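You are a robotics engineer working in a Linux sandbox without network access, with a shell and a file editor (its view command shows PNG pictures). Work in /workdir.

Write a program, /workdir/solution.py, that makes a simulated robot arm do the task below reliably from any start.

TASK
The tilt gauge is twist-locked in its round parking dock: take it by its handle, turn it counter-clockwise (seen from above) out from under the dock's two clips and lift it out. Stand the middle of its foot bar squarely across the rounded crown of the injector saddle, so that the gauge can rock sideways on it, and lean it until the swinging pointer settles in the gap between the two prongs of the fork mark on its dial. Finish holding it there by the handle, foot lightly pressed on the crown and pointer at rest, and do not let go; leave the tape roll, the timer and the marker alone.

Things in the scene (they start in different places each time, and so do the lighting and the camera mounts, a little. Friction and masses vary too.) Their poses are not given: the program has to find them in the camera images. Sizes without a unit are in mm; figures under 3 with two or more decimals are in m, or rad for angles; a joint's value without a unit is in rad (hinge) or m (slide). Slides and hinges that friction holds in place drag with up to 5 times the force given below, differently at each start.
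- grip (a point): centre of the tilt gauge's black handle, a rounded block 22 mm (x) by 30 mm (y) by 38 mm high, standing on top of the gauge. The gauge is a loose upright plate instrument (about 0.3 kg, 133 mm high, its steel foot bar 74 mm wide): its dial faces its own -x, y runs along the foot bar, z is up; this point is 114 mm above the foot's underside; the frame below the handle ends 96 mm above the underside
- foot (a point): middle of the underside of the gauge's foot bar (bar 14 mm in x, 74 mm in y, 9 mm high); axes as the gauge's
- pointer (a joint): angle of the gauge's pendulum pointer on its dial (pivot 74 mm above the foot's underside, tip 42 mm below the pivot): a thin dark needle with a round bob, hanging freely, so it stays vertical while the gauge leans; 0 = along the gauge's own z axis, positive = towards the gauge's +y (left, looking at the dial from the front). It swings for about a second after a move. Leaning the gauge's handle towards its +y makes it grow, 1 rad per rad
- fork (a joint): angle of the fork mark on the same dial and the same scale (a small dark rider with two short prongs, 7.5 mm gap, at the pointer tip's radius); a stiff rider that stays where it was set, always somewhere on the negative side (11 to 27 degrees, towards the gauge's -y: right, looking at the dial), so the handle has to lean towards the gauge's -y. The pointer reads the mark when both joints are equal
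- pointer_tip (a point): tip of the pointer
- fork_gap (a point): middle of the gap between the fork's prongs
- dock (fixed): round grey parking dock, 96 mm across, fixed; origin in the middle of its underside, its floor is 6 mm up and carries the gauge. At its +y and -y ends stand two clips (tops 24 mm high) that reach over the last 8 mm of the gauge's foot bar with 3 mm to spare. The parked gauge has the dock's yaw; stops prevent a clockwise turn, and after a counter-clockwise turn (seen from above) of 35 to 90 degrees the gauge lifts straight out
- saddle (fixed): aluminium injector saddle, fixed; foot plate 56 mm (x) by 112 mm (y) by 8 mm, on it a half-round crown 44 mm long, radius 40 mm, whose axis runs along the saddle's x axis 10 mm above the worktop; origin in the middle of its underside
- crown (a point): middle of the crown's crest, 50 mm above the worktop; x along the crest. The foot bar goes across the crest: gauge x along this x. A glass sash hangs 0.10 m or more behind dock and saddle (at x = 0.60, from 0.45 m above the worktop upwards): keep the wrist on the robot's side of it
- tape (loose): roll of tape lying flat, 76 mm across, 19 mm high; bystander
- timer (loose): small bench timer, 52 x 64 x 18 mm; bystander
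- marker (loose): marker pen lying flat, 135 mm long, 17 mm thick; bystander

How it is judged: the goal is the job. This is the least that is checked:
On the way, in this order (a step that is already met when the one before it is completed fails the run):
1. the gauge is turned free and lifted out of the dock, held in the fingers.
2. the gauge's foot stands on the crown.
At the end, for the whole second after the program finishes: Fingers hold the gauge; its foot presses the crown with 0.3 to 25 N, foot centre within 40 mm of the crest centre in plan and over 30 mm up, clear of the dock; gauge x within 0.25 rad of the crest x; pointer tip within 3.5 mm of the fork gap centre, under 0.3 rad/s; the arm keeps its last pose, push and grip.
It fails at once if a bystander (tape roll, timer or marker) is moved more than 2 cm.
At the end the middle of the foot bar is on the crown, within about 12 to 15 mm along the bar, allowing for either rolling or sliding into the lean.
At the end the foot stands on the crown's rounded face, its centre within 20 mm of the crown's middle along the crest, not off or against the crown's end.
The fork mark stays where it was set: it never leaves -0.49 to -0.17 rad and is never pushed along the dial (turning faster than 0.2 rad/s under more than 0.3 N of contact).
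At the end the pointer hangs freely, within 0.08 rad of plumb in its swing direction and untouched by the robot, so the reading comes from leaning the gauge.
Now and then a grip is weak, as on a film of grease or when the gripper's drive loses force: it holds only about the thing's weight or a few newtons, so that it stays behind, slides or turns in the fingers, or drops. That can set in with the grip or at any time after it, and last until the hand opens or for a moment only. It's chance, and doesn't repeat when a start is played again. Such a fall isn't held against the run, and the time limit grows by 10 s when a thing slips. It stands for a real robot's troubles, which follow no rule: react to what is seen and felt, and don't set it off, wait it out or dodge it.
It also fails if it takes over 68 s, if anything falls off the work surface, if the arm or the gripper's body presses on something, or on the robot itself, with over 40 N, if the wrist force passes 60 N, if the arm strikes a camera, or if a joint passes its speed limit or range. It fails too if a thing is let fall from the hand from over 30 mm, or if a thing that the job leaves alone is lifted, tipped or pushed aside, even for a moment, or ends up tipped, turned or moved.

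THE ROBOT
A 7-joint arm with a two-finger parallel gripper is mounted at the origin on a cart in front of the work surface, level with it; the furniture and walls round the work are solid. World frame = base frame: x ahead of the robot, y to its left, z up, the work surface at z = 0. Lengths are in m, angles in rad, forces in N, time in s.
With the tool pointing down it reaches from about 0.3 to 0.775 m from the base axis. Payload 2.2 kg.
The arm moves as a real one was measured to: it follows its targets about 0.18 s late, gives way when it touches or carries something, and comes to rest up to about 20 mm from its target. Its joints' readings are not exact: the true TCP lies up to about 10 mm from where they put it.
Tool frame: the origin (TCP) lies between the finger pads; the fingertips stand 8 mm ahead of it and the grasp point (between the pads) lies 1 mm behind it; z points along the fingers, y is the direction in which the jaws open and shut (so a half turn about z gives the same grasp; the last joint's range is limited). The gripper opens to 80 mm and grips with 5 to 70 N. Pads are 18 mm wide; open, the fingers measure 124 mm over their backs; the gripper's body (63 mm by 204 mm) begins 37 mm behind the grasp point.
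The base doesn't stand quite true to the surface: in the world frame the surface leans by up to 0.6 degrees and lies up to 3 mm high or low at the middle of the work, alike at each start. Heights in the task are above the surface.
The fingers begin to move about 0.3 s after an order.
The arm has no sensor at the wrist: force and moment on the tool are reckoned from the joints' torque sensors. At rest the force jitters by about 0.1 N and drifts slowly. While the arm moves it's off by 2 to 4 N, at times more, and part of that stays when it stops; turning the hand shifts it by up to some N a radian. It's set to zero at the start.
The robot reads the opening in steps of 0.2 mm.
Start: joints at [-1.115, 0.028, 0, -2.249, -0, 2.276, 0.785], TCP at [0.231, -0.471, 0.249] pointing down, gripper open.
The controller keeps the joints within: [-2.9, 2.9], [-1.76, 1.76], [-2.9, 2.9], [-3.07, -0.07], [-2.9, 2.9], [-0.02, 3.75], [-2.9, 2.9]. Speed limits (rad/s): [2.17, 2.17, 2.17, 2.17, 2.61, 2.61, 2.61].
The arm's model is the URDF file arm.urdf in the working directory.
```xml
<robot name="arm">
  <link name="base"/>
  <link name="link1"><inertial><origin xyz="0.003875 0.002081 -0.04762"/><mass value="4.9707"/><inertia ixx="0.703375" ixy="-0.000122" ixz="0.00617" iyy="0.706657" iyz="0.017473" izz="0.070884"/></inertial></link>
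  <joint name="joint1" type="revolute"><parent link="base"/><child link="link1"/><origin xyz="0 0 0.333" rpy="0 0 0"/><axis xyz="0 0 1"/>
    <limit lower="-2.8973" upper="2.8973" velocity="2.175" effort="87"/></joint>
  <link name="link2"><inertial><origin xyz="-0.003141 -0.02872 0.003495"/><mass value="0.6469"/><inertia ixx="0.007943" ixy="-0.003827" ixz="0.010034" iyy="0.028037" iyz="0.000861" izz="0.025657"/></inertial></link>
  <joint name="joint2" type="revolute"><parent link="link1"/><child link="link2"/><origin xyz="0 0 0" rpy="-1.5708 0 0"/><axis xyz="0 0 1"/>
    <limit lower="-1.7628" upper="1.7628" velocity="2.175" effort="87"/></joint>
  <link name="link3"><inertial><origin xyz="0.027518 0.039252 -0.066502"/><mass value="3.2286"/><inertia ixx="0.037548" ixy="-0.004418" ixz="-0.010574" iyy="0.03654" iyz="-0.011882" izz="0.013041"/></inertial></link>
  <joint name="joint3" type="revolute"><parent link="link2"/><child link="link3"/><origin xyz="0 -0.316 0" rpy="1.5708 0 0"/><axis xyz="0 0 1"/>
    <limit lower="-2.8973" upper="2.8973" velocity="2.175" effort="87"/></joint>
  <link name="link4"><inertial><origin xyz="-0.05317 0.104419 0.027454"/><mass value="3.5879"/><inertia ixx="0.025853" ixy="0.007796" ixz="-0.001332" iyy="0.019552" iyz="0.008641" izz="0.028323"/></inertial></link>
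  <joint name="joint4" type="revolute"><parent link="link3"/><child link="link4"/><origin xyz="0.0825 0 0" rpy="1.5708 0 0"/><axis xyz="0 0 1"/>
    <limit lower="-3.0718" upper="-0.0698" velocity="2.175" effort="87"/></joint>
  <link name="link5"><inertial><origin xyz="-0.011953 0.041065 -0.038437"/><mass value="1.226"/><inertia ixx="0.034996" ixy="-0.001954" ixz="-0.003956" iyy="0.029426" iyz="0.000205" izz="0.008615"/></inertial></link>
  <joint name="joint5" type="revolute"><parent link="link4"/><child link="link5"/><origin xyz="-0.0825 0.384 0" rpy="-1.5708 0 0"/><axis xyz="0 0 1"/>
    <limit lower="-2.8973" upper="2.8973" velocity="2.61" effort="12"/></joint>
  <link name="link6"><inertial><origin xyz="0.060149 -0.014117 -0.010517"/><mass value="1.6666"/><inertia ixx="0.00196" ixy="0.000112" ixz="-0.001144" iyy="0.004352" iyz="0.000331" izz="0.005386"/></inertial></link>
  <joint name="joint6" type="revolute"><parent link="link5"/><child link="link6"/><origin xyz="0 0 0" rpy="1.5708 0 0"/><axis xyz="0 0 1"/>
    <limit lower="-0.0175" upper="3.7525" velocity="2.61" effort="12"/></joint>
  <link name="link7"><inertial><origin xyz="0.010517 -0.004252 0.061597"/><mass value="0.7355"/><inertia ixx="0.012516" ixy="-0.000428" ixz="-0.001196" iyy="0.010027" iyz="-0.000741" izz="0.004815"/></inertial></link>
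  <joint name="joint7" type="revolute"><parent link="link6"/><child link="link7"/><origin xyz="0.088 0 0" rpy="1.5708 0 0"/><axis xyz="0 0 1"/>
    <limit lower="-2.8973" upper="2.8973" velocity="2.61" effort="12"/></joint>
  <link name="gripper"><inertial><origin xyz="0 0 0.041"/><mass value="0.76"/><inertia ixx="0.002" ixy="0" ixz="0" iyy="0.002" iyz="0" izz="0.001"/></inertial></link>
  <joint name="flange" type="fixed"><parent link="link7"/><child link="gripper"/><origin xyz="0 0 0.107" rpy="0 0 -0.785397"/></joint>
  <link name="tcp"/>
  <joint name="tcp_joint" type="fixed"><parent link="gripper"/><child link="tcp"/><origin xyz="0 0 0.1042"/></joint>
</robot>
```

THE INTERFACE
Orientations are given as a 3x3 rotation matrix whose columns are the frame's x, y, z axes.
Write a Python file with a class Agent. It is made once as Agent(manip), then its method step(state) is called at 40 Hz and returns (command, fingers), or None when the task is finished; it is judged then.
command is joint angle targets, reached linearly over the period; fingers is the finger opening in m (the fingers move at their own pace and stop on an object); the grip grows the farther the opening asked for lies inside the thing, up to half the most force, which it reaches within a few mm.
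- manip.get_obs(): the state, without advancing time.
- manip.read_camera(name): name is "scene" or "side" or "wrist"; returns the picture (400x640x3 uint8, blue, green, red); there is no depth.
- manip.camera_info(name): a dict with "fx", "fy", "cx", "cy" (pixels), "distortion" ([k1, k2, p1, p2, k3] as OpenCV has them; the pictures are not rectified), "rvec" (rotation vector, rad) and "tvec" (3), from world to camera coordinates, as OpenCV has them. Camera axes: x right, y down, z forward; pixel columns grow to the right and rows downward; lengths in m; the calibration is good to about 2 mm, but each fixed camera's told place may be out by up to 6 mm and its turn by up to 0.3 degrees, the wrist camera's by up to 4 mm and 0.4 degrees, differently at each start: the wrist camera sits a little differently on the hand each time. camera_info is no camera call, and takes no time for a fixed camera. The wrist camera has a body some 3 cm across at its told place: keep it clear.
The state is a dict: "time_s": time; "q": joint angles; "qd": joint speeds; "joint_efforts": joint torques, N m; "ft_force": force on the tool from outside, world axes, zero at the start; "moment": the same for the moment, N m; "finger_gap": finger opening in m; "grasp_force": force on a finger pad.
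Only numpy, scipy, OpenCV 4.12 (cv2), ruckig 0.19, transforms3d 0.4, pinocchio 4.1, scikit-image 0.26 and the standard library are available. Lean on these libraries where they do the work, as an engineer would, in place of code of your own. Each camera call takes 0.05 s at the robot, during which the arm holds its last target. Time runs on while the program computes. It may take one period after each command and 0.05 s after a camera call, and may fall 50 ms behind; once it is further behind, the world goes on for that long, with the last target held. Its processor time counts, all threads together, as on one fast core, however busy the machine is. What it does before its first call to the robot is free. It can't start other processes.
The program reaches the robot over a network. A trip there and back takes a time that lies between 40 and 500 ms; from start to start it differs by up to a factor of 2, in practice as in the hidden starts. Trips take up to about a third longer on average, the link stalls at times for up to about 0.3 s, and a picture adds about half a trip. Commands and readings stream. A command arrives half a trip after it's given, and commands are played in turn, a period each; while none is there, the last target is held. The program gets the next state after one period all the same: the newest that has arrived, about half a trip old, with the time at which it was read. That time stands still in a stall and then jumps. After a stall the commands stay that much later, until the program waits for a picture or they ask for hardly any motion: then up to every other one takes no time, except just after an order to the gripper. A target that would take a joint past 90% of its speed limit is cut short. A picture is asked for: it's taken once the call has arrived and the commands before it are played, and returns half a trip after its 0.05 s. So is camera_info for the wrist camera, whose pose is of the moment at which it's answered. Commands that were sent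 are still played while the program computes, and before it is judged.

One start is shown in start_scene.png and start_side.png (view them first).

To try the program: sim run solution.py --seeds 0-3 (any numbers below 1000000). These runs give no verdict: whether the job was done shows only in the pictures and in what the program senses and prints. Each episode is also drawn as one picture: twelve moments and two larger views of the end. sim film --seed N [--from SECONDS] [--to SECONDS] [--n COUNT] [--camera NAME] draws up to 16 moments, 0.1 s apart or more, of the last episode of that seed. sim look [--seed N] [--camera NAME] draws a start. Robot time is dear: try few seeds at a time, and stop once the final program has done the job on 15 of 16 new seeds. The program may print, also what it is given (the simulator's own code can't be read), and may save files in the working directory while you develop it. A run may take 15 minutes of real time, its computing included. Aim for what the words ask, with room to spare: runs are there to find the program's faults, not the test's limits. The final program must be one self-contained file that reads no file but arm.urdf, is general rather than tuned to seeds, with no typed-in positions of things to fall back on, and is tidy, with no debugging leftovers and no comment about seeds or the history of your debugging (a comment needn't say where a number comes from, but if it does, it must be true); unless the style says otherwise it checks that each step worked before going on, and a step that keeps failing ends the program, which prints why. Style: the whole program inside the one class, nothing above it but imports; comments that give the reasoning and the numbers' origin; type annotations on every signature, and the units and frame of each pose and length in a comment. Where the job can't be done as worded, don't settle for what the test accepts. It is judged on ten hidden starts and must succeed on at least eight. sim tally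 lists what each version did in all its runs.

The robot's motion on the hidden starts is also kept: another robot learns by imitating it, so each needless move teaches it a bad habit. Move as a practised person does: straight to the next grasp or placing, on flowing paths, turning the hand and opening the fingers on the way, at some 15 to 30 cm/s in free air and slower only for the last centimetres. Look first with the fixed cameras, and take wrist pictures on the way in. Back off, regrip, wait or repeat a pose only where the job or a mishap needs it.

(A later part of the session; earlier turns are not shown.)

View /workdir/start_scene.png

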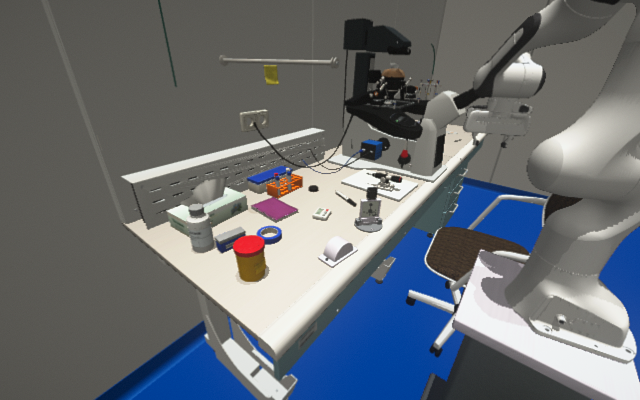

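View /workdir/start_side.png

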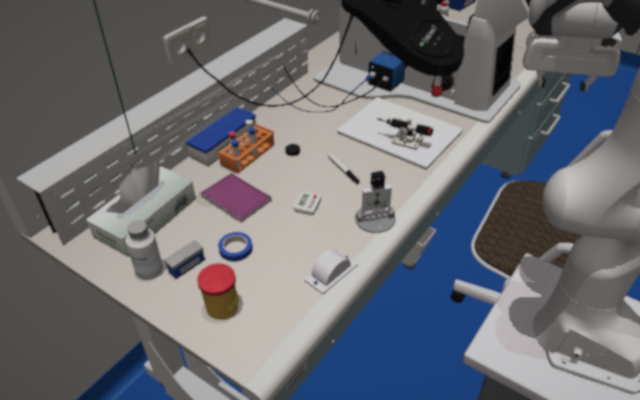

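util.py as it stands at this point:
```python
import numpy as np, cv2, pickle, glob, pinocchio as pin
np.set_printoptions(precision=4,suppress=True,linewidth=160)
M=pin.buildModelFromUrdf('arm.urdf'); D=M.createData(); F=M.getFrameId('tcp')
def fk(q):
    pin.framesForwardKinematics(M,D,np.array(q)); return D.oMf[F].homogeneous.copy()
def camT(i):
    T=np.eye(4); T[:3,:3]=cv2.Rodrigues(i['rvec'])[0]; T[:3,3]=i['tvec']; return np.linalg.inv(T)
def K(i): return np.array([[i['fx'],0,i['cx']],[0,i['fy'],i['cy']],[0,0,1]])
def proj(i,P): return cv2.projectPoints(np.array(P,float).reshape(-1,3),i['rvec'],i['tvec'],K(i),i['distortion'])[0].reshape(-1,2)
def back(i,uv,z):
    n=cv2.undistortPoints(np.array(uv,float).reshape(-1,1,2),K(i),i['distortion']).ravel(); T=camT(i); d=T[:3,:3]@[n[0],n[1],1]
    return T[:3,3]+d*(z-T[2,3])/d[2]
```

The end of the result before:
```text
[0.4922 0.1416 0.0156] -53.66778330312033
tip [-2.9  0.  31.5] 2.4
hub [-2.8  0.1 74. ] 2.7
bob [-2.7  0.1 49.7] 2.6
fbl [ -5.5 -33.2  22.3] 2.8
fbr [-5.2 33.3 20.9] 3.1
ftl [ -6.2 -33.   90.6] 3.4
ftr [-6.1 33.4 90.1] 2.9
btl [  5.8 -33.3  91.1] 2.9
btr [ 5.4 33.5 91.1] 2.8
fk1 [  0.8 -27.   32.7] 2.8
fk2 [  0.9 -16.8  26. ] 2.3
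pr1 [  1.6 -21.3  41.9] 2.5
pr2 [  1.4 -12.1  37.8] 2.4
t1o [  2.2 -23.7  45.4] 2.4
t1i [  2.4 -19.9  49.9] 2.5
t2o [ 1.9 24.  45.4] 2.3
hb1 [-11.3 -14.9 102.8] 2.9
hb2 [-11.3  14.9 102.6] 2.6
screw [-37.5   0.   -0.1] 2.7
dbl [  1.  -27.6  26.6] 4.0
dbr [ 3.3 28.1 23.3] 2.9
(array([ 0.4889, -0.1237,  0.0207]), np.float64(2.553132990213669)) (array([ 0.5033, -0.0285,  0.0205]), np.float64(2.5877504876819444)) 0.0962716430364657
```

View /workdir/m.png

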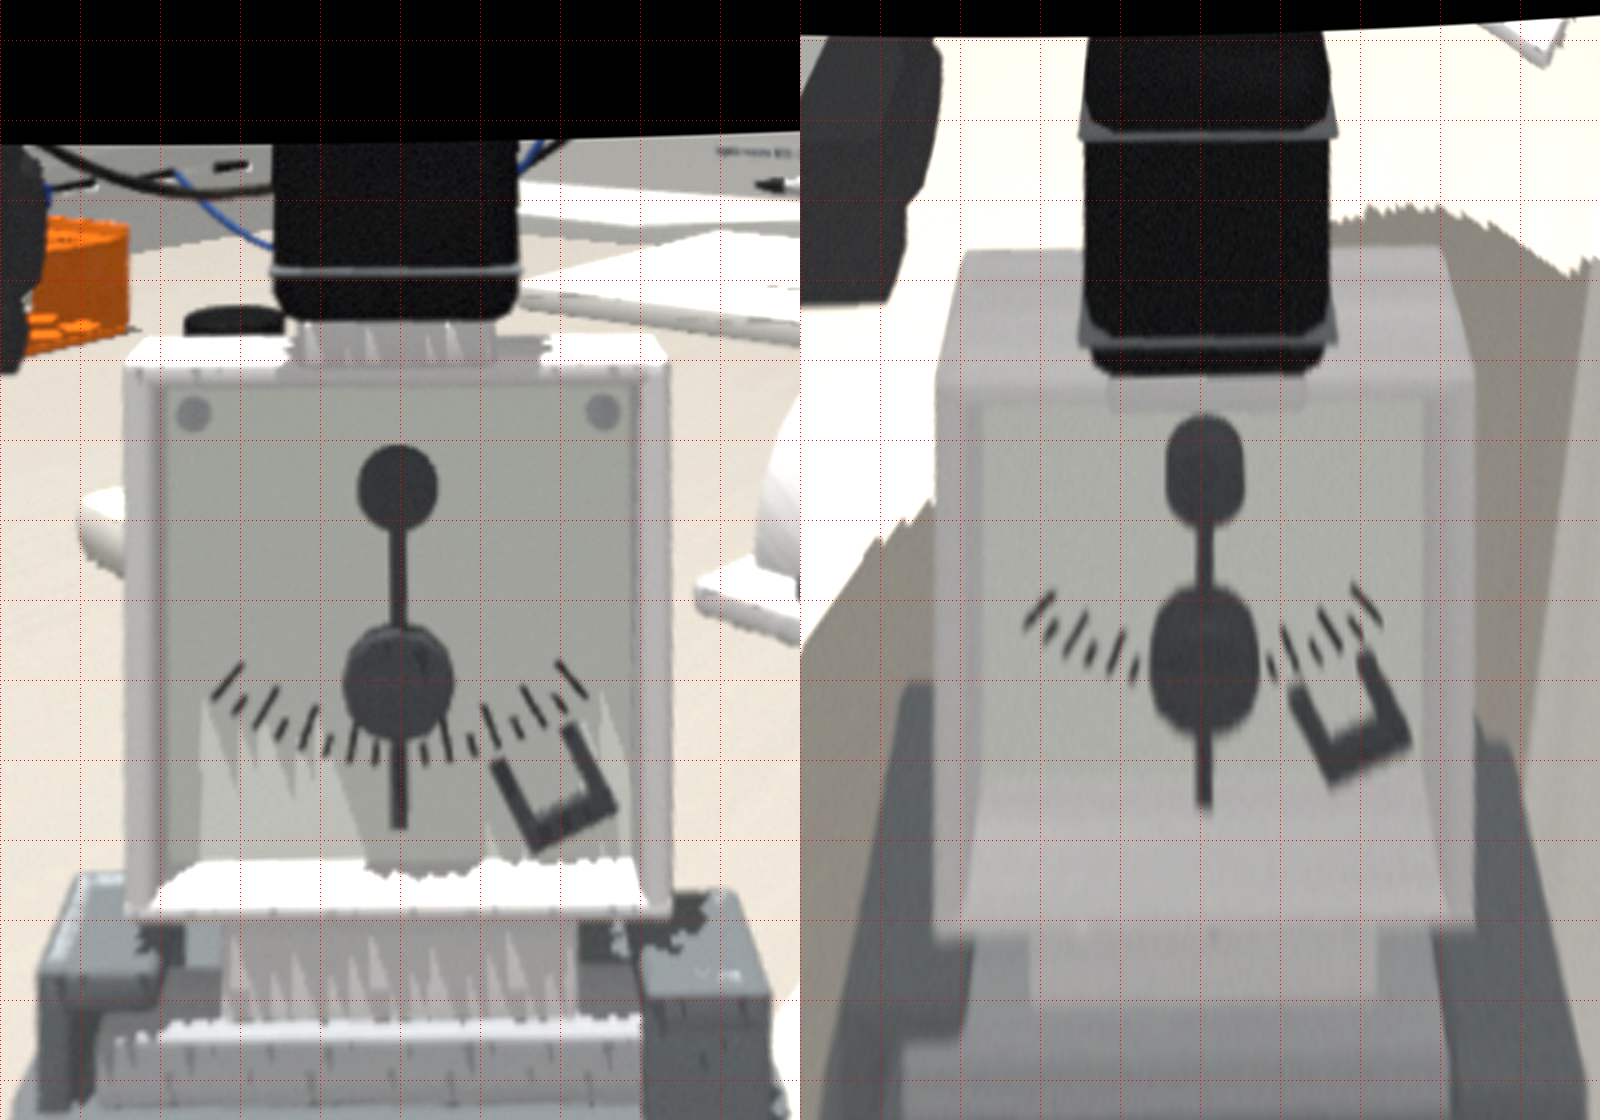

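```bash
cd /workdir; cat >> tri.py <<'E'
print('--- bundle')
names=[n for n in pts if n[0]!='d']
def cam(k,d):
    T=camT(p[k][1])@pin.exp6(d).homogeneous; Ti=np.linalg.inv(T); return dict(p[k][1],rvec=cv2.Rodrigues(Ti[:3,:3])[0],tvec=Ti[:3,3])
def res(x):
    X=x[6:].reshape(-1,3)
    return np.concatenate([(proj(cam(k,x[:6]),X)-[px(k,pts[n][j]) for n in names]).ravel() for j,k in enumerate((6,4,7))]+[x[:3]/.008,x[3:6]/.012])
r=least_squares(res,np.r_[np.zeros(6),np.concatenate([P[n][0] for n in names])],loss='soft_l1',f_scale=.4,x_scale=.001)
print(r.x[:6],np.std(r.fun));X=dict(zip(names,r.x[6:].reshape(-1,3)))
y=X['ftr']-X['ftl']+X['fbr']-X['fbl']+X['btr']-X['btl']+3*(X['t2o']-X['t1o']); z=X['hub']-X['tip'];z/=np.linalg.norm(z);print(z);z=np.array([0,0,1.]);y-=z*(y@z);y/=np.linalg.norm(y);R=np.c_[np.cross(y,z),y,z]
o=(X['hb1']+X['hb2'])/2+R[:,0]*.0113; o[2]=X['hub'][2]-.074;print(o)
for n in names: v=(R.T@(X[n]-o)*1000);print(n,v.round(1),np.hypot(v[1],74-v[2]).round(1),np.arctan2(v[1],74-v[2]).round(3))
G=np.eye(4);G[:3,:3]=R;G[:3,3]=o
pickle.dump((G,[camT(cam(k,r.x[:6])) for k in range(8)]),open('data/ba.pkl','wb'))
def on(k,u,ax,val):
    c=cam(k,r.x[:6]);a=back(c,px(k,u),0);b=camT(c)[:3,3];a=R.T@(a-o)*1e3;b=R.T@(b-o)*1e3;return (a+(b-a)*(val-a[ax])/(b[ax]-a[ax])).round(1)
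for u,z in [((100,50),0),((210,50),0),((97,148),18),((205,150),18),((113,222),18),((615,155),18),((720,160),18),((698,252),18),((670,87),0),((710,87),0),((400,78),0),((400,122),9),((260,140),9),((563,145),9)]: print(u,on(6,u,2,z))
for u in [(1251,16),(1000,160),(1500,160)]: print(u,on(4,u,2,0))
E
python tri.py | sed -n '/bundle/,$p'
```

```text
--- bundle
[ 0.0049 -0.0026  0.0122 -0.0004 -0.0254 -0.0052] 0.7213108081668737
[0.023  0.0122 0.9997]
[0.4923 0.1435 0.0109]
tip [-3.3 -1.7 34.2] 39.9 -0.043
hub [-3.2 -0.7 74. ] 0.7 -1.571
bob [-3.1 -1.2 51.2] 22.9 -0.051
fbl [ -5.9 -33.2  25.4] 58.8 -0.6
fbr [-6.  29.4 24.8] 57.3 0.539
ftl [ -6.6 -31.8  89.9] 35.5 -2.034
ftr [-6.1 31.2 88.9] 34.6 2.017
btl [  4.9 -32.3  90.5] 36.3 -2.042
btr [ 4.8 31.2 89.7] 34.9 2.037
fk1 [ -0.1 -27.6  34.9] 47.9 -0.615
fk2 [  0.2 -17.8  29. ] 48.4 -0.376
pr1 [  0.9 -21.8  44. ] 37.1 -0.628
pr2 [  0.7 -13.1  40.1] 36.4 -0.369
t1o [  1.5 -24.   47.2] 35.9 -0.731
t1i [  1.6 -20.3  51.4] 30.4 -0.733
t2o [ 1.4 21.1 47.1] 34.2 0.665
hb1 [-11.4 -14.1 101.2] 30.7 -2.664
hb2 [-11.2  14.1 100.8] 30.2 2.657
screw [-36.1  -1.6   4.7] 69.4 -0.022
(100, 50) [ -6.4 -46.4   0. ]
(210, 50) [ -7.  -30.6   0. ]
(97, 148) [ -8.5 -43.9  18. ]
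(205, 150) [ -8.7 -29.3  18. ]
(113, 222) [ 10.9 -45.   18. ]
(615, 155) [-10.2  25.3  18. ]
(720, 160) [-9.7 39.4 18. ]
(698, 252) [14.9 40.5 18. ]
(670, 87) [-1.1 35.   0. ]
(710, 87) [-1.4 40.7  0. ]
(400, 78) [-1.5 -3.9  0. ]
(400, 122) [-3.4 -3.5  9. ]
(260, 140) [  2.  -23.5   9. ]
(563, 145) [ 1.2 19.6  9. ]
(1251, 16) [-45.2  -2.5   0. ]
(1000, 160) [-23.  -40.4   0. ]
(1500, 160) [-23.6  34.5   0. ]
```

```bash
cd /workdir; cat > head.py <<'E'
from collections import deque
from collections.abc import Callable, Generator, Sequence
from typing import Any, NamedTuple

import cv2
import numpy as np
import pinocchio as pin
from scipy.interpolate import BPoly
from scipy.optimize import least_squares


class Agent:
    """Takes the tilt gauge out of its dock and leans it on the saddle until it reads its mark.

    Units are m, rad, s and N unless a comment says mm or px. A pose is a 4x4 matrix, in the
    world frame unless a comment names another. "World" is the world as the joint readings put
    it: the wrist camera shares their error, so what it measures is what the hand must aim at.
    The gauge's frame has its origin at the foot point, the saddle's under its middle.

    Everything is found by fitting the outlines of simple solids to the edges in a picture,
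    because the lighting changes the grey values too much for thresholds.
    """

    class Failure(Exception):
        """A step that cannot be made to work; it ends the program."""

    class Mishap(Exception):
        """The gauge is not held as it should be, and has to be taken anew."""

    class View(NamedTuple):
        """An undistorted picture."""
        light: np.ndarray  # log of the grey value, so that edges count the same in shadow
        matrix: np.ndarray  # 3x4, world point (m) to homogeneous pixel

    class Solid(NamedTuple):
        """A convex part of a thing."""
        corners: np.ndarray  # m, the thing's frame
        dark: bool = False  # known to be darker than what lies behind it
        hinge: int = -1  # POINTER or FORK if it turns about the dial's pivot

    class Edges(NamedTuple):
        """Samples of a thing's visible outlines."""
        points: np.ndarray  # m, the thing's frame
        along: np.ndarray  # unit direction of the outline, the thing's frame
        dark: np.ndarray
        hinge: np.ndarray

    POINTER, FORK = 0, 1

    # Sizes from the task, m.
    GRIP_HEIGHT = 0.114  # gauge frame
    PIVOT_HEIGHT = 0.074  # gauge frame
    DOCK_FLOOR = 0.006  # above the worktop
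    CROWN_AXIS = 0.010  # saddle frame
    CROWN_RADIUS = 0.040
E
cat > vision.py <<'E'

    # ------------------------------------------------------------------ geometry

    @staticmethod
    def pose(shift: Sequence[float] = (0, 0, 0), turn: Sequence[float] = (0, 0, 0)) -> np.ndarray:
        """Pose from a position (m) and a rotation vector (rad) in the same frame."""
        return pin.SE3(pin.exp3(np.array(turn, float)), np.array(shift, float)).homogeneous

    @staticmethod
    def nudged(pose: np.ndarray, step: Sequence[float]) -> np.ndarray:
        """The pose shifted (m) and turned about its own origin (rad), both in the parent's axes."""
        result = pose.copy()
        result[:3, 3] += step[:3]
        result[:3, :3] = pin.exp3(np.array(step[3:], float)) @ pose[:3, :3]
        return result

    @staticmethod
    def difference(goal: np.ndarray, start: np.ndarray) -> np.ndarray:
        """The step (m, rad, parent's axes) that nudges one pose into another."""
        return np.r_[goal[:3, 3] - start[:3, 3], pin.log3(goal[:3, :3] @ start[:3, :3].T)]

    @staticmethod
    def yaw(pose: np.ndarray) -> float:
        """Heading about the world's z, rad; taken from the y axis, which pitching leaves alone."""
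        return float(np.arctan2(-pose[0, 1], pose[1, 1]))

    @staticmethod
    def apply(matrix: np.ndarray, points: np.ndarray) -> np.ndarray:
        """Points (m) carried by a pose or a camera matrix."""
        return points @ matrix[:3, :3].T + matrix[:3, 3]

    def swing(self, angle: float) -> np.ndarray:
        """Turn (rad) about the dial's pivot, as a pose in the gauge's frame."""
        pivot = np.array([0, 0, self.PIVOT_HEIGHT])
        return self.pose(pivot, (angle, 0, 0)) @ self.pose(-pivot)

    def build_shapes(self) -> None:
        """Lists each thing's solids, front to back as seen from above its -x side.

        The figures here are mm in the thing's frame. Those that the task does not give were
        measured in wrist pictures, by triangulation.
        """
        def box(x: Sequence[float], y: Sequence[float], z: Sequence[float]) -> np.ndarray:
            return np.array([(a, b, c) for a in x for b in y for c in z]) / 1000

        def drum(axis: int, ends: Sequence[float], middle: Sequence[float], radius: float,
                 arc: float = 2 * np.pi) -> np.ndarray:
            angle = np.linspace(0, arc, 25)
            ring = middle + radius * np.c_[np.cos(angle), np.sin(angle)]
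            return np.vstack([np.insert(ring, axis, end, axis=1) for end in ends]) / 1000

        solid = self.Solid
        handle = solid(np.vstack([box((-11, 11), (-12, 12), (98, 130)),
                                  box((-8, 8), (-15, 15), (98, 130)),
                                  box((-8, 8), (-12, 12), (95, 133)),
                                  box((-10, 10), (-14, 14), (96, 132))]), True)
        frame = solid(box((-5.7, 5.7), (-33, 33), (22, 91)))
        foot = solid(box((-7, 7), (-37, 37), (0, 9)))
        shoulder = solid(box((-6, 5.7), (-33, 33), (91,)))
        hub = solid(drum(0, (-4, -2), (0, 74), 5), True)
        ticks = [solid(self.apply(self.swing(angle), box((2.2,), (-0.5, 0.5), (36.7, 42.7))), True)
                 for angle in np.radians(np.arange(-40, 41, 10))]
        pointer = [solid(corners, True, self.POINTER) for corners in (
            drum(0, (-4.2, -1.8), (0, 50), 7), box((-3.5, -2.5), (-1, 1), (32, 74)))]
        fork = [solid(box((0.6, 1.8), y, z), True, self.FORK) for y, z in (
            ((-6.25, -3.75), (24.5, 36)), ((3.75, 6.25), (24.5, 36)), ((-6.25, 6.25), (24.5, 27)))]
        self.body = [handle, frame, foot]
        self.gauge = [handle, shoulder, hub, *pointer, *fork, *ticks, frame, foot]
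        self.dock = [solid(drum(2, (-6, 0), (0, 0), 48), True)]  # frame of the parked gauge
        self.saddle = [solid(drum(0, (-22,), (0, 10), 40, np.pi)),
                       solid(drum(0, (-22, 22), (0, 10), 40, np.pi)),
                       solid(drum(2, (8, 11), (0, -48), 4.5), True),
                       solid(drum(2, (8, 11), (0, 48), 4.5), True),
                       solid(box((-28, 28), (-56, 56), (0, 8)))]

    # ------------------------------------------------------------------ fitting shapes to pictures

    def make_view(self, picture: np.ndarray, info: dict, camera: np.ndarray) -> View:
        """Prepares a picture that was taken from the pose `camera`."""
        lens = np.array([[info["fx"], 0, info["cx"]], [0, info["fy"], info["cy"]], [0, 0, 1]])
        maps = cv2.initUndistortRectifyMap(lens, np.asarray(info["distortion"]), None, lens,
                                           picture.shape[1::-1], cv2.CV_32FC1)
        grey = cv2.cvtColor(picture.astype(np.float32), cv2.COLOR_BGR2GRAY)
        grey = cv2.remap(grey, *maps, cv2.INTER_LINEAR, borderMode=cv2.BORDER_REPLICATE)
        # The offset keeps the noise in black areas from counting as edges.
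        return self.View(np.log(grey + 25), lens @ np.linalg.inv(camera)[:3])

    def pixels(self, matrix: np.ndarray, points: np.ndarray) -> np.ndarray:
        """Where points (m, in the frame that the camera matrix takes) appear, px."""
        rays = self.apply(matrix, points)
        return rays[:, :2] / rays[:, 2:]

    def outline(self, view: View, solids: Sequence[Solid], pose: np.ndarray, spacing: float,
                angles: Sequence[float] = (0, 0), screens: Sequence[np.ndarray] = ()) -> Edges:
        """Samples, `spacing` px apart, of the outlines that no earlier solid and no screen hides.

        `angles` are pointer and fork (rad); a screen is the corners of a convex thing (m, world).
        """
        matrix = view.matrix @ pose
        hidden = np.ones(view.light.shape, np.uint8)
        hidden[3:-3, 3:-3] = 0
        for screen in screens:
            shape = cv2.convexHull(self.pixels(view.matrix, screen).round().astype(np.int32))
            cv2.fillConvexPoly(hidden, shape, 1)
            cv2.polylines(hidden, [shape], True, 1, 7)  # keeps clear of the screen's own edge
        parts = []
        for corners, dark, hinge in solids:
            if hinge >= 0:
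                corners = self.apply(self.swing(angles[hinge]), corners)
            flat = self.pixels(matrix, corners)
            loop = cv2.convexHull(flat.astype(np.float32), returnPoints=False).ravel()
            loop = np.r_[loop, loop[0]]
            run = np.r_[0, np.cumsum(np.linalg.norm(np.diff(flat[loop], axis=0), axis=1))]
            place = np.interp(np.arange(spacing / 2, run[-1], spacing), run, np.arange(len(loop)))
            side = place.astype(int)
            along = np.diff(corners[loop], axis=0)[side]
            points = corners[loop[side]] + (place - side)[:, None] * along
            along /= np.linalg.norm(along, axis=1, keepdims=True)
            column, row = np.clip(self.pixels(matrix, points).round().astype(int), 0,
                                  np.array(hidden.shape[::-1]) - 1).T
            seen = hidden[row, column] == 0
            parts.append((points[seen], along[seen], np.full(seen.sum(), dark),
                          np.full(seen.sum(), hinge)))
            cv2.fillConvexPoly(hidden, flat[loop].round().astype(np.int32), 1)
        return self.Edges(*map(np.concatenate, zip(*parts)))

    def normals(self, matrix: np.ndarray, edges: Edges) -> np.ndarray:
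        """Outward unit normals of the outline in the picture."""
        step = (self.pixels(matrix, edges.points + 1e-4 * edges.along)
                - self.pixels(matrix, edges.points))
        return np.c_[step[:, 1], -step[:, 0]] / np.linalg.norm(step, axis=1, keepdims=True)

    @staticmethod
    def slopes(view: View, blur: float) -> np.ndarray:
        """Brightness gradient at a scale of `blur` px, saturating so that faint edges count too."""
        smooth = cv2.GaussianBlur(view.light, (0, 0), blur)
        dx, dy = (cv2.Sobel(smooth, cv2.CV_32F, *order, scale=blur / 8)
                  for order in ((1, 0), (0, 1)))
        size = cv2.magnitude(dx, dy) + 0.025
        return cv2.merge([dx / size, dy / size])

    def match(self, view: View, slopes: np.ndarray, edges: Edges, pose: np.ndarray,
              shifts: np.ndarray) -> np.ndarray:
        """How well the outline fits after each shift (m, world): 0 by chance, towards 1 at best."""
        if not len(edges.points):
            return np.zeros(len(shifts))
        matrix = view.matrix @ pose
        rays = self.apply(matrix, edges.points).astype(np.float32)
        moves = (shifts @ view.matrix[:, :3].T).astype(np.float32)
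        u, v, w = (np.add.outer(moves[:, k], rays[:, k]) for k in range(3))
        dx, dy = cv2.split(cv2.remap(slopes, u / w, v / w, cv2.INTER_NEAREST))
        nx, ny = self.normals(matrix, edges).T.astype(np.float32)
        across = dx * nx + dy * ny
        # Gradient along the outline speaks against it; that keeps clutter from scoring.
        return (np.where(edges.dark, across, abs(across)) - abs(dx * ny - dy * nx)).mean(axis=1)

    @staticmethod
    def grid(reach: Sequence[float], pitch: Sequence[float]) -> np.ndarray:
        """Shifts up to `reach` either way and `pitch` apart (m, world x, y and z)."""
        axes = [p * np.arange(-round(r / p), round(r / p) + 1) for r, p in zip(reach, pitch)]
        return np.stack(np.meshgrid(*axes), axis=-1).reshape(-1, 3)

    def search(self, views: Sequence[View], solids: Sequence[Solid], poses: Sequence[np.ndarray],
               shifts: np.ndarray, blur: float,
               screens: Sequence[np.ndarray] = ()) -> list[tuple[float, np.ndarray]]:
        """Gives each of the poses its best shift (m, world); returns (score, pose), best first."""
        slopes = [self.slopes(view, blur) for view in views]
        found = []
        for pose in poses:
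            scores = np.mean([
                self.match(view, slope, self.outline(view, solids, pose, 2 * blur, screens=screens),
                           pose, shifts) for view, slope in zip(views, slopes)], axis=0)
            found.append((float(scores.max()), self.pose(shifts[scores.argmax()]) @ pose))
        return sorted(found, key=lambda item: -item[0])

    def nearest_edges(self, view: View, edges: Edges, pose: np.ndarray,
                      reach: float) -> tuple[np.ndarray, np.ndarray, np.ndarray]:
        """The picture's edge within `reach` px of each sample: place (px), normal and weight."""
        matrix = view.matrix @ pose
        start, normal = self.pixels(matrix, edges.points), self.normals(matrix, edges)
        offsets = np.arange(-reach - 0.75, reach + 0.8, 0.25)  # px
        probes = (start[:, None] + offsets[:, None] * normal[:, None]).astype(np.float32)
        profile = cv2.remap(view.light, probes, None, cv2.INTER_CUBIC,
                            borderMode=cv2.BORDER_REPLICATE)
        rise, offsets = profile[:, 6:] - profile[:, :-6], offsets[3:-3]
        rise = np.where(edges.dark[:, None], rise.clip(0), abs(rise))
        best = (rise * np.exp(-0.5 * (offsets / reach) ** 2)).argmax(axis=1)
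        strength = rise[np.arange(len(best)), best]
        return start + offsets[best, None] * normal, normal, strength / (strength + 0.08)

    def refine(self, views: Sequence[View], solids: Sequence[Solid], pose: np.ndarray,
               slack: Sequence[float], reaches: Sequence[float], angles: Sequence[float] = (0, 0),
               screens: Sequence[np.ndarray] = ()) -> tuple[float, np.ndarray, np.ndarray]:
        """Pulls the outlines onto the edges near them; returns score, pose and dial angles.

        `slack` is how far the given pose is expected to be out (m, rad, world axes); there is one
        round for each of the `reaches` (px).
        """
        slack = np.r_[slack, 0.1, 0.1]
        values = np.zeros(8)  # step of the pose, then of pointer and fork
        for reach in reaches:
            before, now = values.copy(), self.nudged(pose, values[:6])
            outlines = [self.outline(view, solids, now, 2.5, angles + values[6:], screens)
                        for view in views]
            pairs = [(view, edges, *self.nearest_edges(view, edges, now, reach))
                     for view, edges in zip(views, outlines) if len(edges.points)]

            def misses(trial: np.ndarray) -> np.ndarray:
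                result = [trial / slack]
                for view, edges, target, normal, weight in pairs:
                    points = edges.points.copy()
                    turn = np.r_[trial[6:] - before[6:], 0][edges.hinge]  # small, so linearised
                    points[:, 1] += turn * (self.PIVOT_HEIGHT - edges.points[:, 2])
                    points[:, 2] += turn * edges.points[:, 1]
                    drawn = self.pixels(view.matrix @ self.nudged(pose, trial[:6]), points)
                    result.append(weight * ((drawn - target) * normal).sum(axis=1))
                return np.concatenate(result)

            # Cauchy weights play down the samples that caught a shadow's edge.
            for _ in range(2):
                trust = 1 / np.hypot(1, misses(values) / (0.25 * reach))
                trust[:8] = 1
                values = least_squares(lambda trial: trust * misses(trial), values, x_scale=slack,
                                       method="lm", ftol=0.05).x
        pose, angles = self.nudged(pose, values[:6]), angles + values[6:]
        score = np.mean([
            self.match(view, self.slopes(view, 0.8),
                       self.outline(view, solids, pose, 2.5, angles, screens), pose,
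                       np.zeros((1, 3))) for view in views])
        return float(score), pose, angles

    # ------------------------------------------------------------------ finding the things

    def survey(self, views: Sequence[View], solids: Sequence[Solid], rests: Sequence[np.ndarray],
               middles: Sequence[Sequence[float]]) -> tuple[float, np.ndarray]:
        """Finds a thing with the fixed cameras; returns its score and pose.

        It is tried in each of the `rests` (poses it could have at the world's origin), all over
        squares of 0.2 m about the `middles` (m, world x and y). The first view proposes places,
        and all views together decide between them.
        """
        poses = [self.pose((*middle, 0)) @ rest for middle in middles for rest in rests]
        rough = self.search(views[:1], solids, poses, self.grid((0.1, 0.1, 0), [0.005] * 3), 1.6)
        poses = [self.nudged(pose, (0, 0, 0, 0, 0, turn))
                 for _, pose in rough[:6] for turn in (-0.09, 0, 0.09)]
        _, pose = self.search(views, solids, poses, self.grid((0.008, 0.008, 0), [0.002] * 3),
                              1.2)[0]
        # The cameras' mounting errors differ by more than a pixel, so each is fitted alone.
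        fits = [self.refine([view], solids, pose, (0.01, 0.01, 1e-4, 1e-3, 1e-3, 0.2), (3, 2))
                for view in views]
        step = np.mean([self.difference(fit[1], pose) for fit in fits], axis=0)
        return float(np.mean([fit[0] for fit in fits])), self.nudged(pose, step)

    def home_in(self, view: View, solids: Sequence[Solid], guess: np.ndarray,
                reach: Sequence[float],
                screens: Sequence[np.ndarray] = ()) -> tuple[float, np.ndarray]:
        """Score and pose of a thing that rests within `reach` (m, world axes) of a guessed pose."""
        poses = [self.nudged(guess, (0, 0, 0, 0, 0, turn)) for turn in np.linspace(-0.3, 0.3, 7)]
        _, pose = self.search([view], solids, poses, self.grid(reach, (0.0025, 0.0025, 0.006)), 3.0,
                              screens)[0]
        return self.refine([view], solids, pose, (0.005, 0.005, 0.005, 0.002, 0.002, 0.1),
                           (6, 4, 2), screens=screens)[:2]

    def read_dial(self, view: View, gauge: np.ndarray,
                  slack: Sequence[float]) -> tuple[float, np.ndarray, np.ndarray]:
        """Score, pose and (pointer, fork) angles of a gauge whose pose is known within `slack`."""
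        slopes, still = self.slopes(view, 1.2), np.zeros((1, 3))
        angles = []
        # The fork's range is the task's, with a little to spare.
        for hinge, trials in ((self.POINTER, np.arange(-0.7, 0.4, 0.025)),
                              (self.FORK, np.arange(-0.52, -0.14, 0.015))):
            solids = [solid for solid in self.gauge if solid.hinge == hinge]
            scores = [self.match(view, slopes, self.outline(view, solids, gauge, 2, (a, a)), gauge,
                                 still)[0] for a in trials]
            angles.append(trials[np.argmax(scores)])
        return self.refine([view], self.gauge, gauge, slack, (3, 2, 1.5), angles)
E
cat head.py vision.py > vtest.py; cat > t1.py <<'E'
from util import *
import time,sys
from vtest import Agent
cv2.setNumThreads(1)
a=Agent.__new__(Agent);a.build_shapes()
def draw(v,items,c,r,z):
    im=np.clip((np.exp(v.light)-25)*1.3,0,255).astype('u1');im=cv2.cvtColor(cv2.resize(im,None,fx=z,fy=z,interpolation=cv2.INTER_CUBIC),8)
    for s,T,*an in items:
        for u in a.pixels(v.matrix@T,a.outline(v,s,T,3,*an).points): cv2.circle(im,tuple(((u+.5)*z-.5).round().astype(int).tolist()),1,(0,0,255),-1)
    u=a.pixels(v.matrix,c[None])[0]*z
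    return cv2.getRectSubPix(im,(int(2*r*z),)*2,tuple(u.tolist()))
if __name__=='__main__':
  out=[]
  for k in range(12):
    d=pickle.load(open(f'data/s{k}.pkl','rb'));t=time.process_time()
    vs=[a.make_view(*d[n],camT(d[n][1])) for n in('side','scene')]
    mid=[(.45,y) for y in (-.25,-.05,.15,.35)]
    ys=np.radians(np.arange(-90,90,15))
    s,G=a.survey(vs,a.body+a.dock,[a.pose((0,0,.006),(0,0,y)) for y in ys],mid)
    s2,S=a.survey(vs,a.saddle,[a.pose((0,0,0),(0,0,y)) for y in ys],mid)
    print(k,round(s,2),G[:3,3],round(np.degrees(a.yaw(G))),round(s2,2),S[:3,3],round(np.degrees(a.yaw(S))),round(time.process_time()-t,2))
    if k==0:G0,S0=G,S
    out+=[draw(v,[(sh,T)],T[:3,3]+[0,0,h],r,z) for sh,T,h in((a.body+a.dock,G,.05),(a.saddle,S,.02)) for v,r,z in zip(vs,(40,30),(3,4))]
  cv2.imwrite('m.png',np.vstack([np.hstack(out[i:i+8]) for i in range(0,48,8)]))
  p,l=pickle.load(open('data/ex.pkl','rb'));out=[]
  for k in range(8):
    v=a.make_view(p[k][0],p[k][1],camT(p[k][1]));t=time.process_time()
    if k<3:
        s,T=a.home_in(v,a.saddle,S0,(.03,.03,.012));out.append(draw(v,[(a.saddle,T)],T[:3,3],140,2));an=0
    else:
        s,T=a.home_in(v,[x for x in a.gauge if x.hinge!=1]+a.dock,G0,(.03,.03,.012));print(s,T[:3,3]);s,T,an=a.read_dial(v,T,(.002,.002,.002,.01,.01,.02));out.append(draw(v,[(a.gauge+a.dock,T,an)],T[:3,3]+[0,0,.05],140,2))
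    print(k,round(s,2),T[:3,3],pin.rpy.matrixToRpy(T[:3,:3]),an,round(time.process_time()-t,2))
  out.append(out[0]*0)
  cv2.imwrite('m2.png',np.vstack([np.hstack(out[i:i+3]) for i in range(0,9,3)]))
E
OMP_NUM_THREADS=1 python t1.py
```

View /workdir/m.png

View /workdir/m2.png

```text
0 0.49 [0.481  0.1419 0.006 ] -50 0.42 [ 0.4825 -0.0697 -0.    ] -9 0.2
1 0.47 [ 0.4769 -0.1415  0.006 ] -20 0.41 [ 0.4822  0.2502 -0.    ] -20 0.18
2 0.46 [0.4773 0.1531 0.006 ] -52 0.33 [ 0.4828 -0.0899 -0.    ] -32 0.18
3 0.47 [ 0.4748 -0.1455  0.006 ] -32 0.56 [ 0.4747  0.1336 -0.    ] -28 0.18
4 0.47 [ 0.475  -0.1499  0.006 ] -46 0.5 [ 0.4926  0.2268 -0.    ] -33 0.18
5 0.49 [0.4928 0.1786 0.006 ] -49 0.43 [ 0.4836 -0.1472  0.    ] -28 0.18
6 0.5 [0.4882 0.1515 0.006 ] -37 0.4 [ 0.4969 -0.1127  0.    ] -23 0.19
7 0.49 [ 0.4748 -0.076   0.006 ] -47 0.5 [ 0.4829  0.2441 -0.    ] -6 0.18
8 0.49 [0.4817 0.2492 0.006 ] -31 0.39 [ 0.4931 -0.1544 -0.    ] -20 0.19
9 0.48 [ 0.4834 -0.0647  0.006 ] -25 0.37 [ 0.4855  0.1545 -0.    ] -3 0.18
10 0.43 [0.4922 0.137  0.006 ] -55 0.38 [ 0.4797 -0.1751  0.    ] -5 0.19
11 0.47 [0.4776 0.1754 0.006 ] -51 0.39 [ 0.4747 -0.0742 -0.    ] -32 0.24
0 0.49 [ 0.4963 -0.0778  0.0054] [-0.0001 -0.0002 -0.1506] 0 0.07
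1 0.41 [ 0.4959 -0.0756  0.0062] [ 0.     -0.0008 -0.1528] 0 0.14
2 0.48 [ 0.4983 -0.0792  0.005 ] [ 0.0001 -0.0001 -0.1504] 0 0.05
0.5672491192817688 [0.4936 0.1399 0.0146]
3 0.56 [0.4934 0.14   0.0146] [ 0.0013  0.0027 -0.9317] [ 0.0022 -0.4562] 0.15
0.5512537360191345 [0.4929 0.1399 0.0151]
4 0.53 [0.4925 0.1401 0.0153] [-0.001   0.0024 -0.9329] [ 0.0014 -0.4542] 0.16
0.5147247314453125 [0.4922 0.141  0.0157]
5 0.52 [0.4921 0.1408 0.0154] [-0.0027  0.0028 -0.9337] [ 0.0019 -0.4582] 0.19
0.3989546000957489 [0.4911 0.1432 0.0172]
6 0.43 [0.4902 0.1439 0.0173] [-0.0065 -0.002  -0.9258] [ 0.0041 -0.4489] 0.17
0.5517449378967285 [0.492  0.1427 0.0149]
7 0.54 [0.4922 0.1427 0.0146] [-0.0037  0.0024 -0.9255] [-0.0034 -0.4507] 0.15
```

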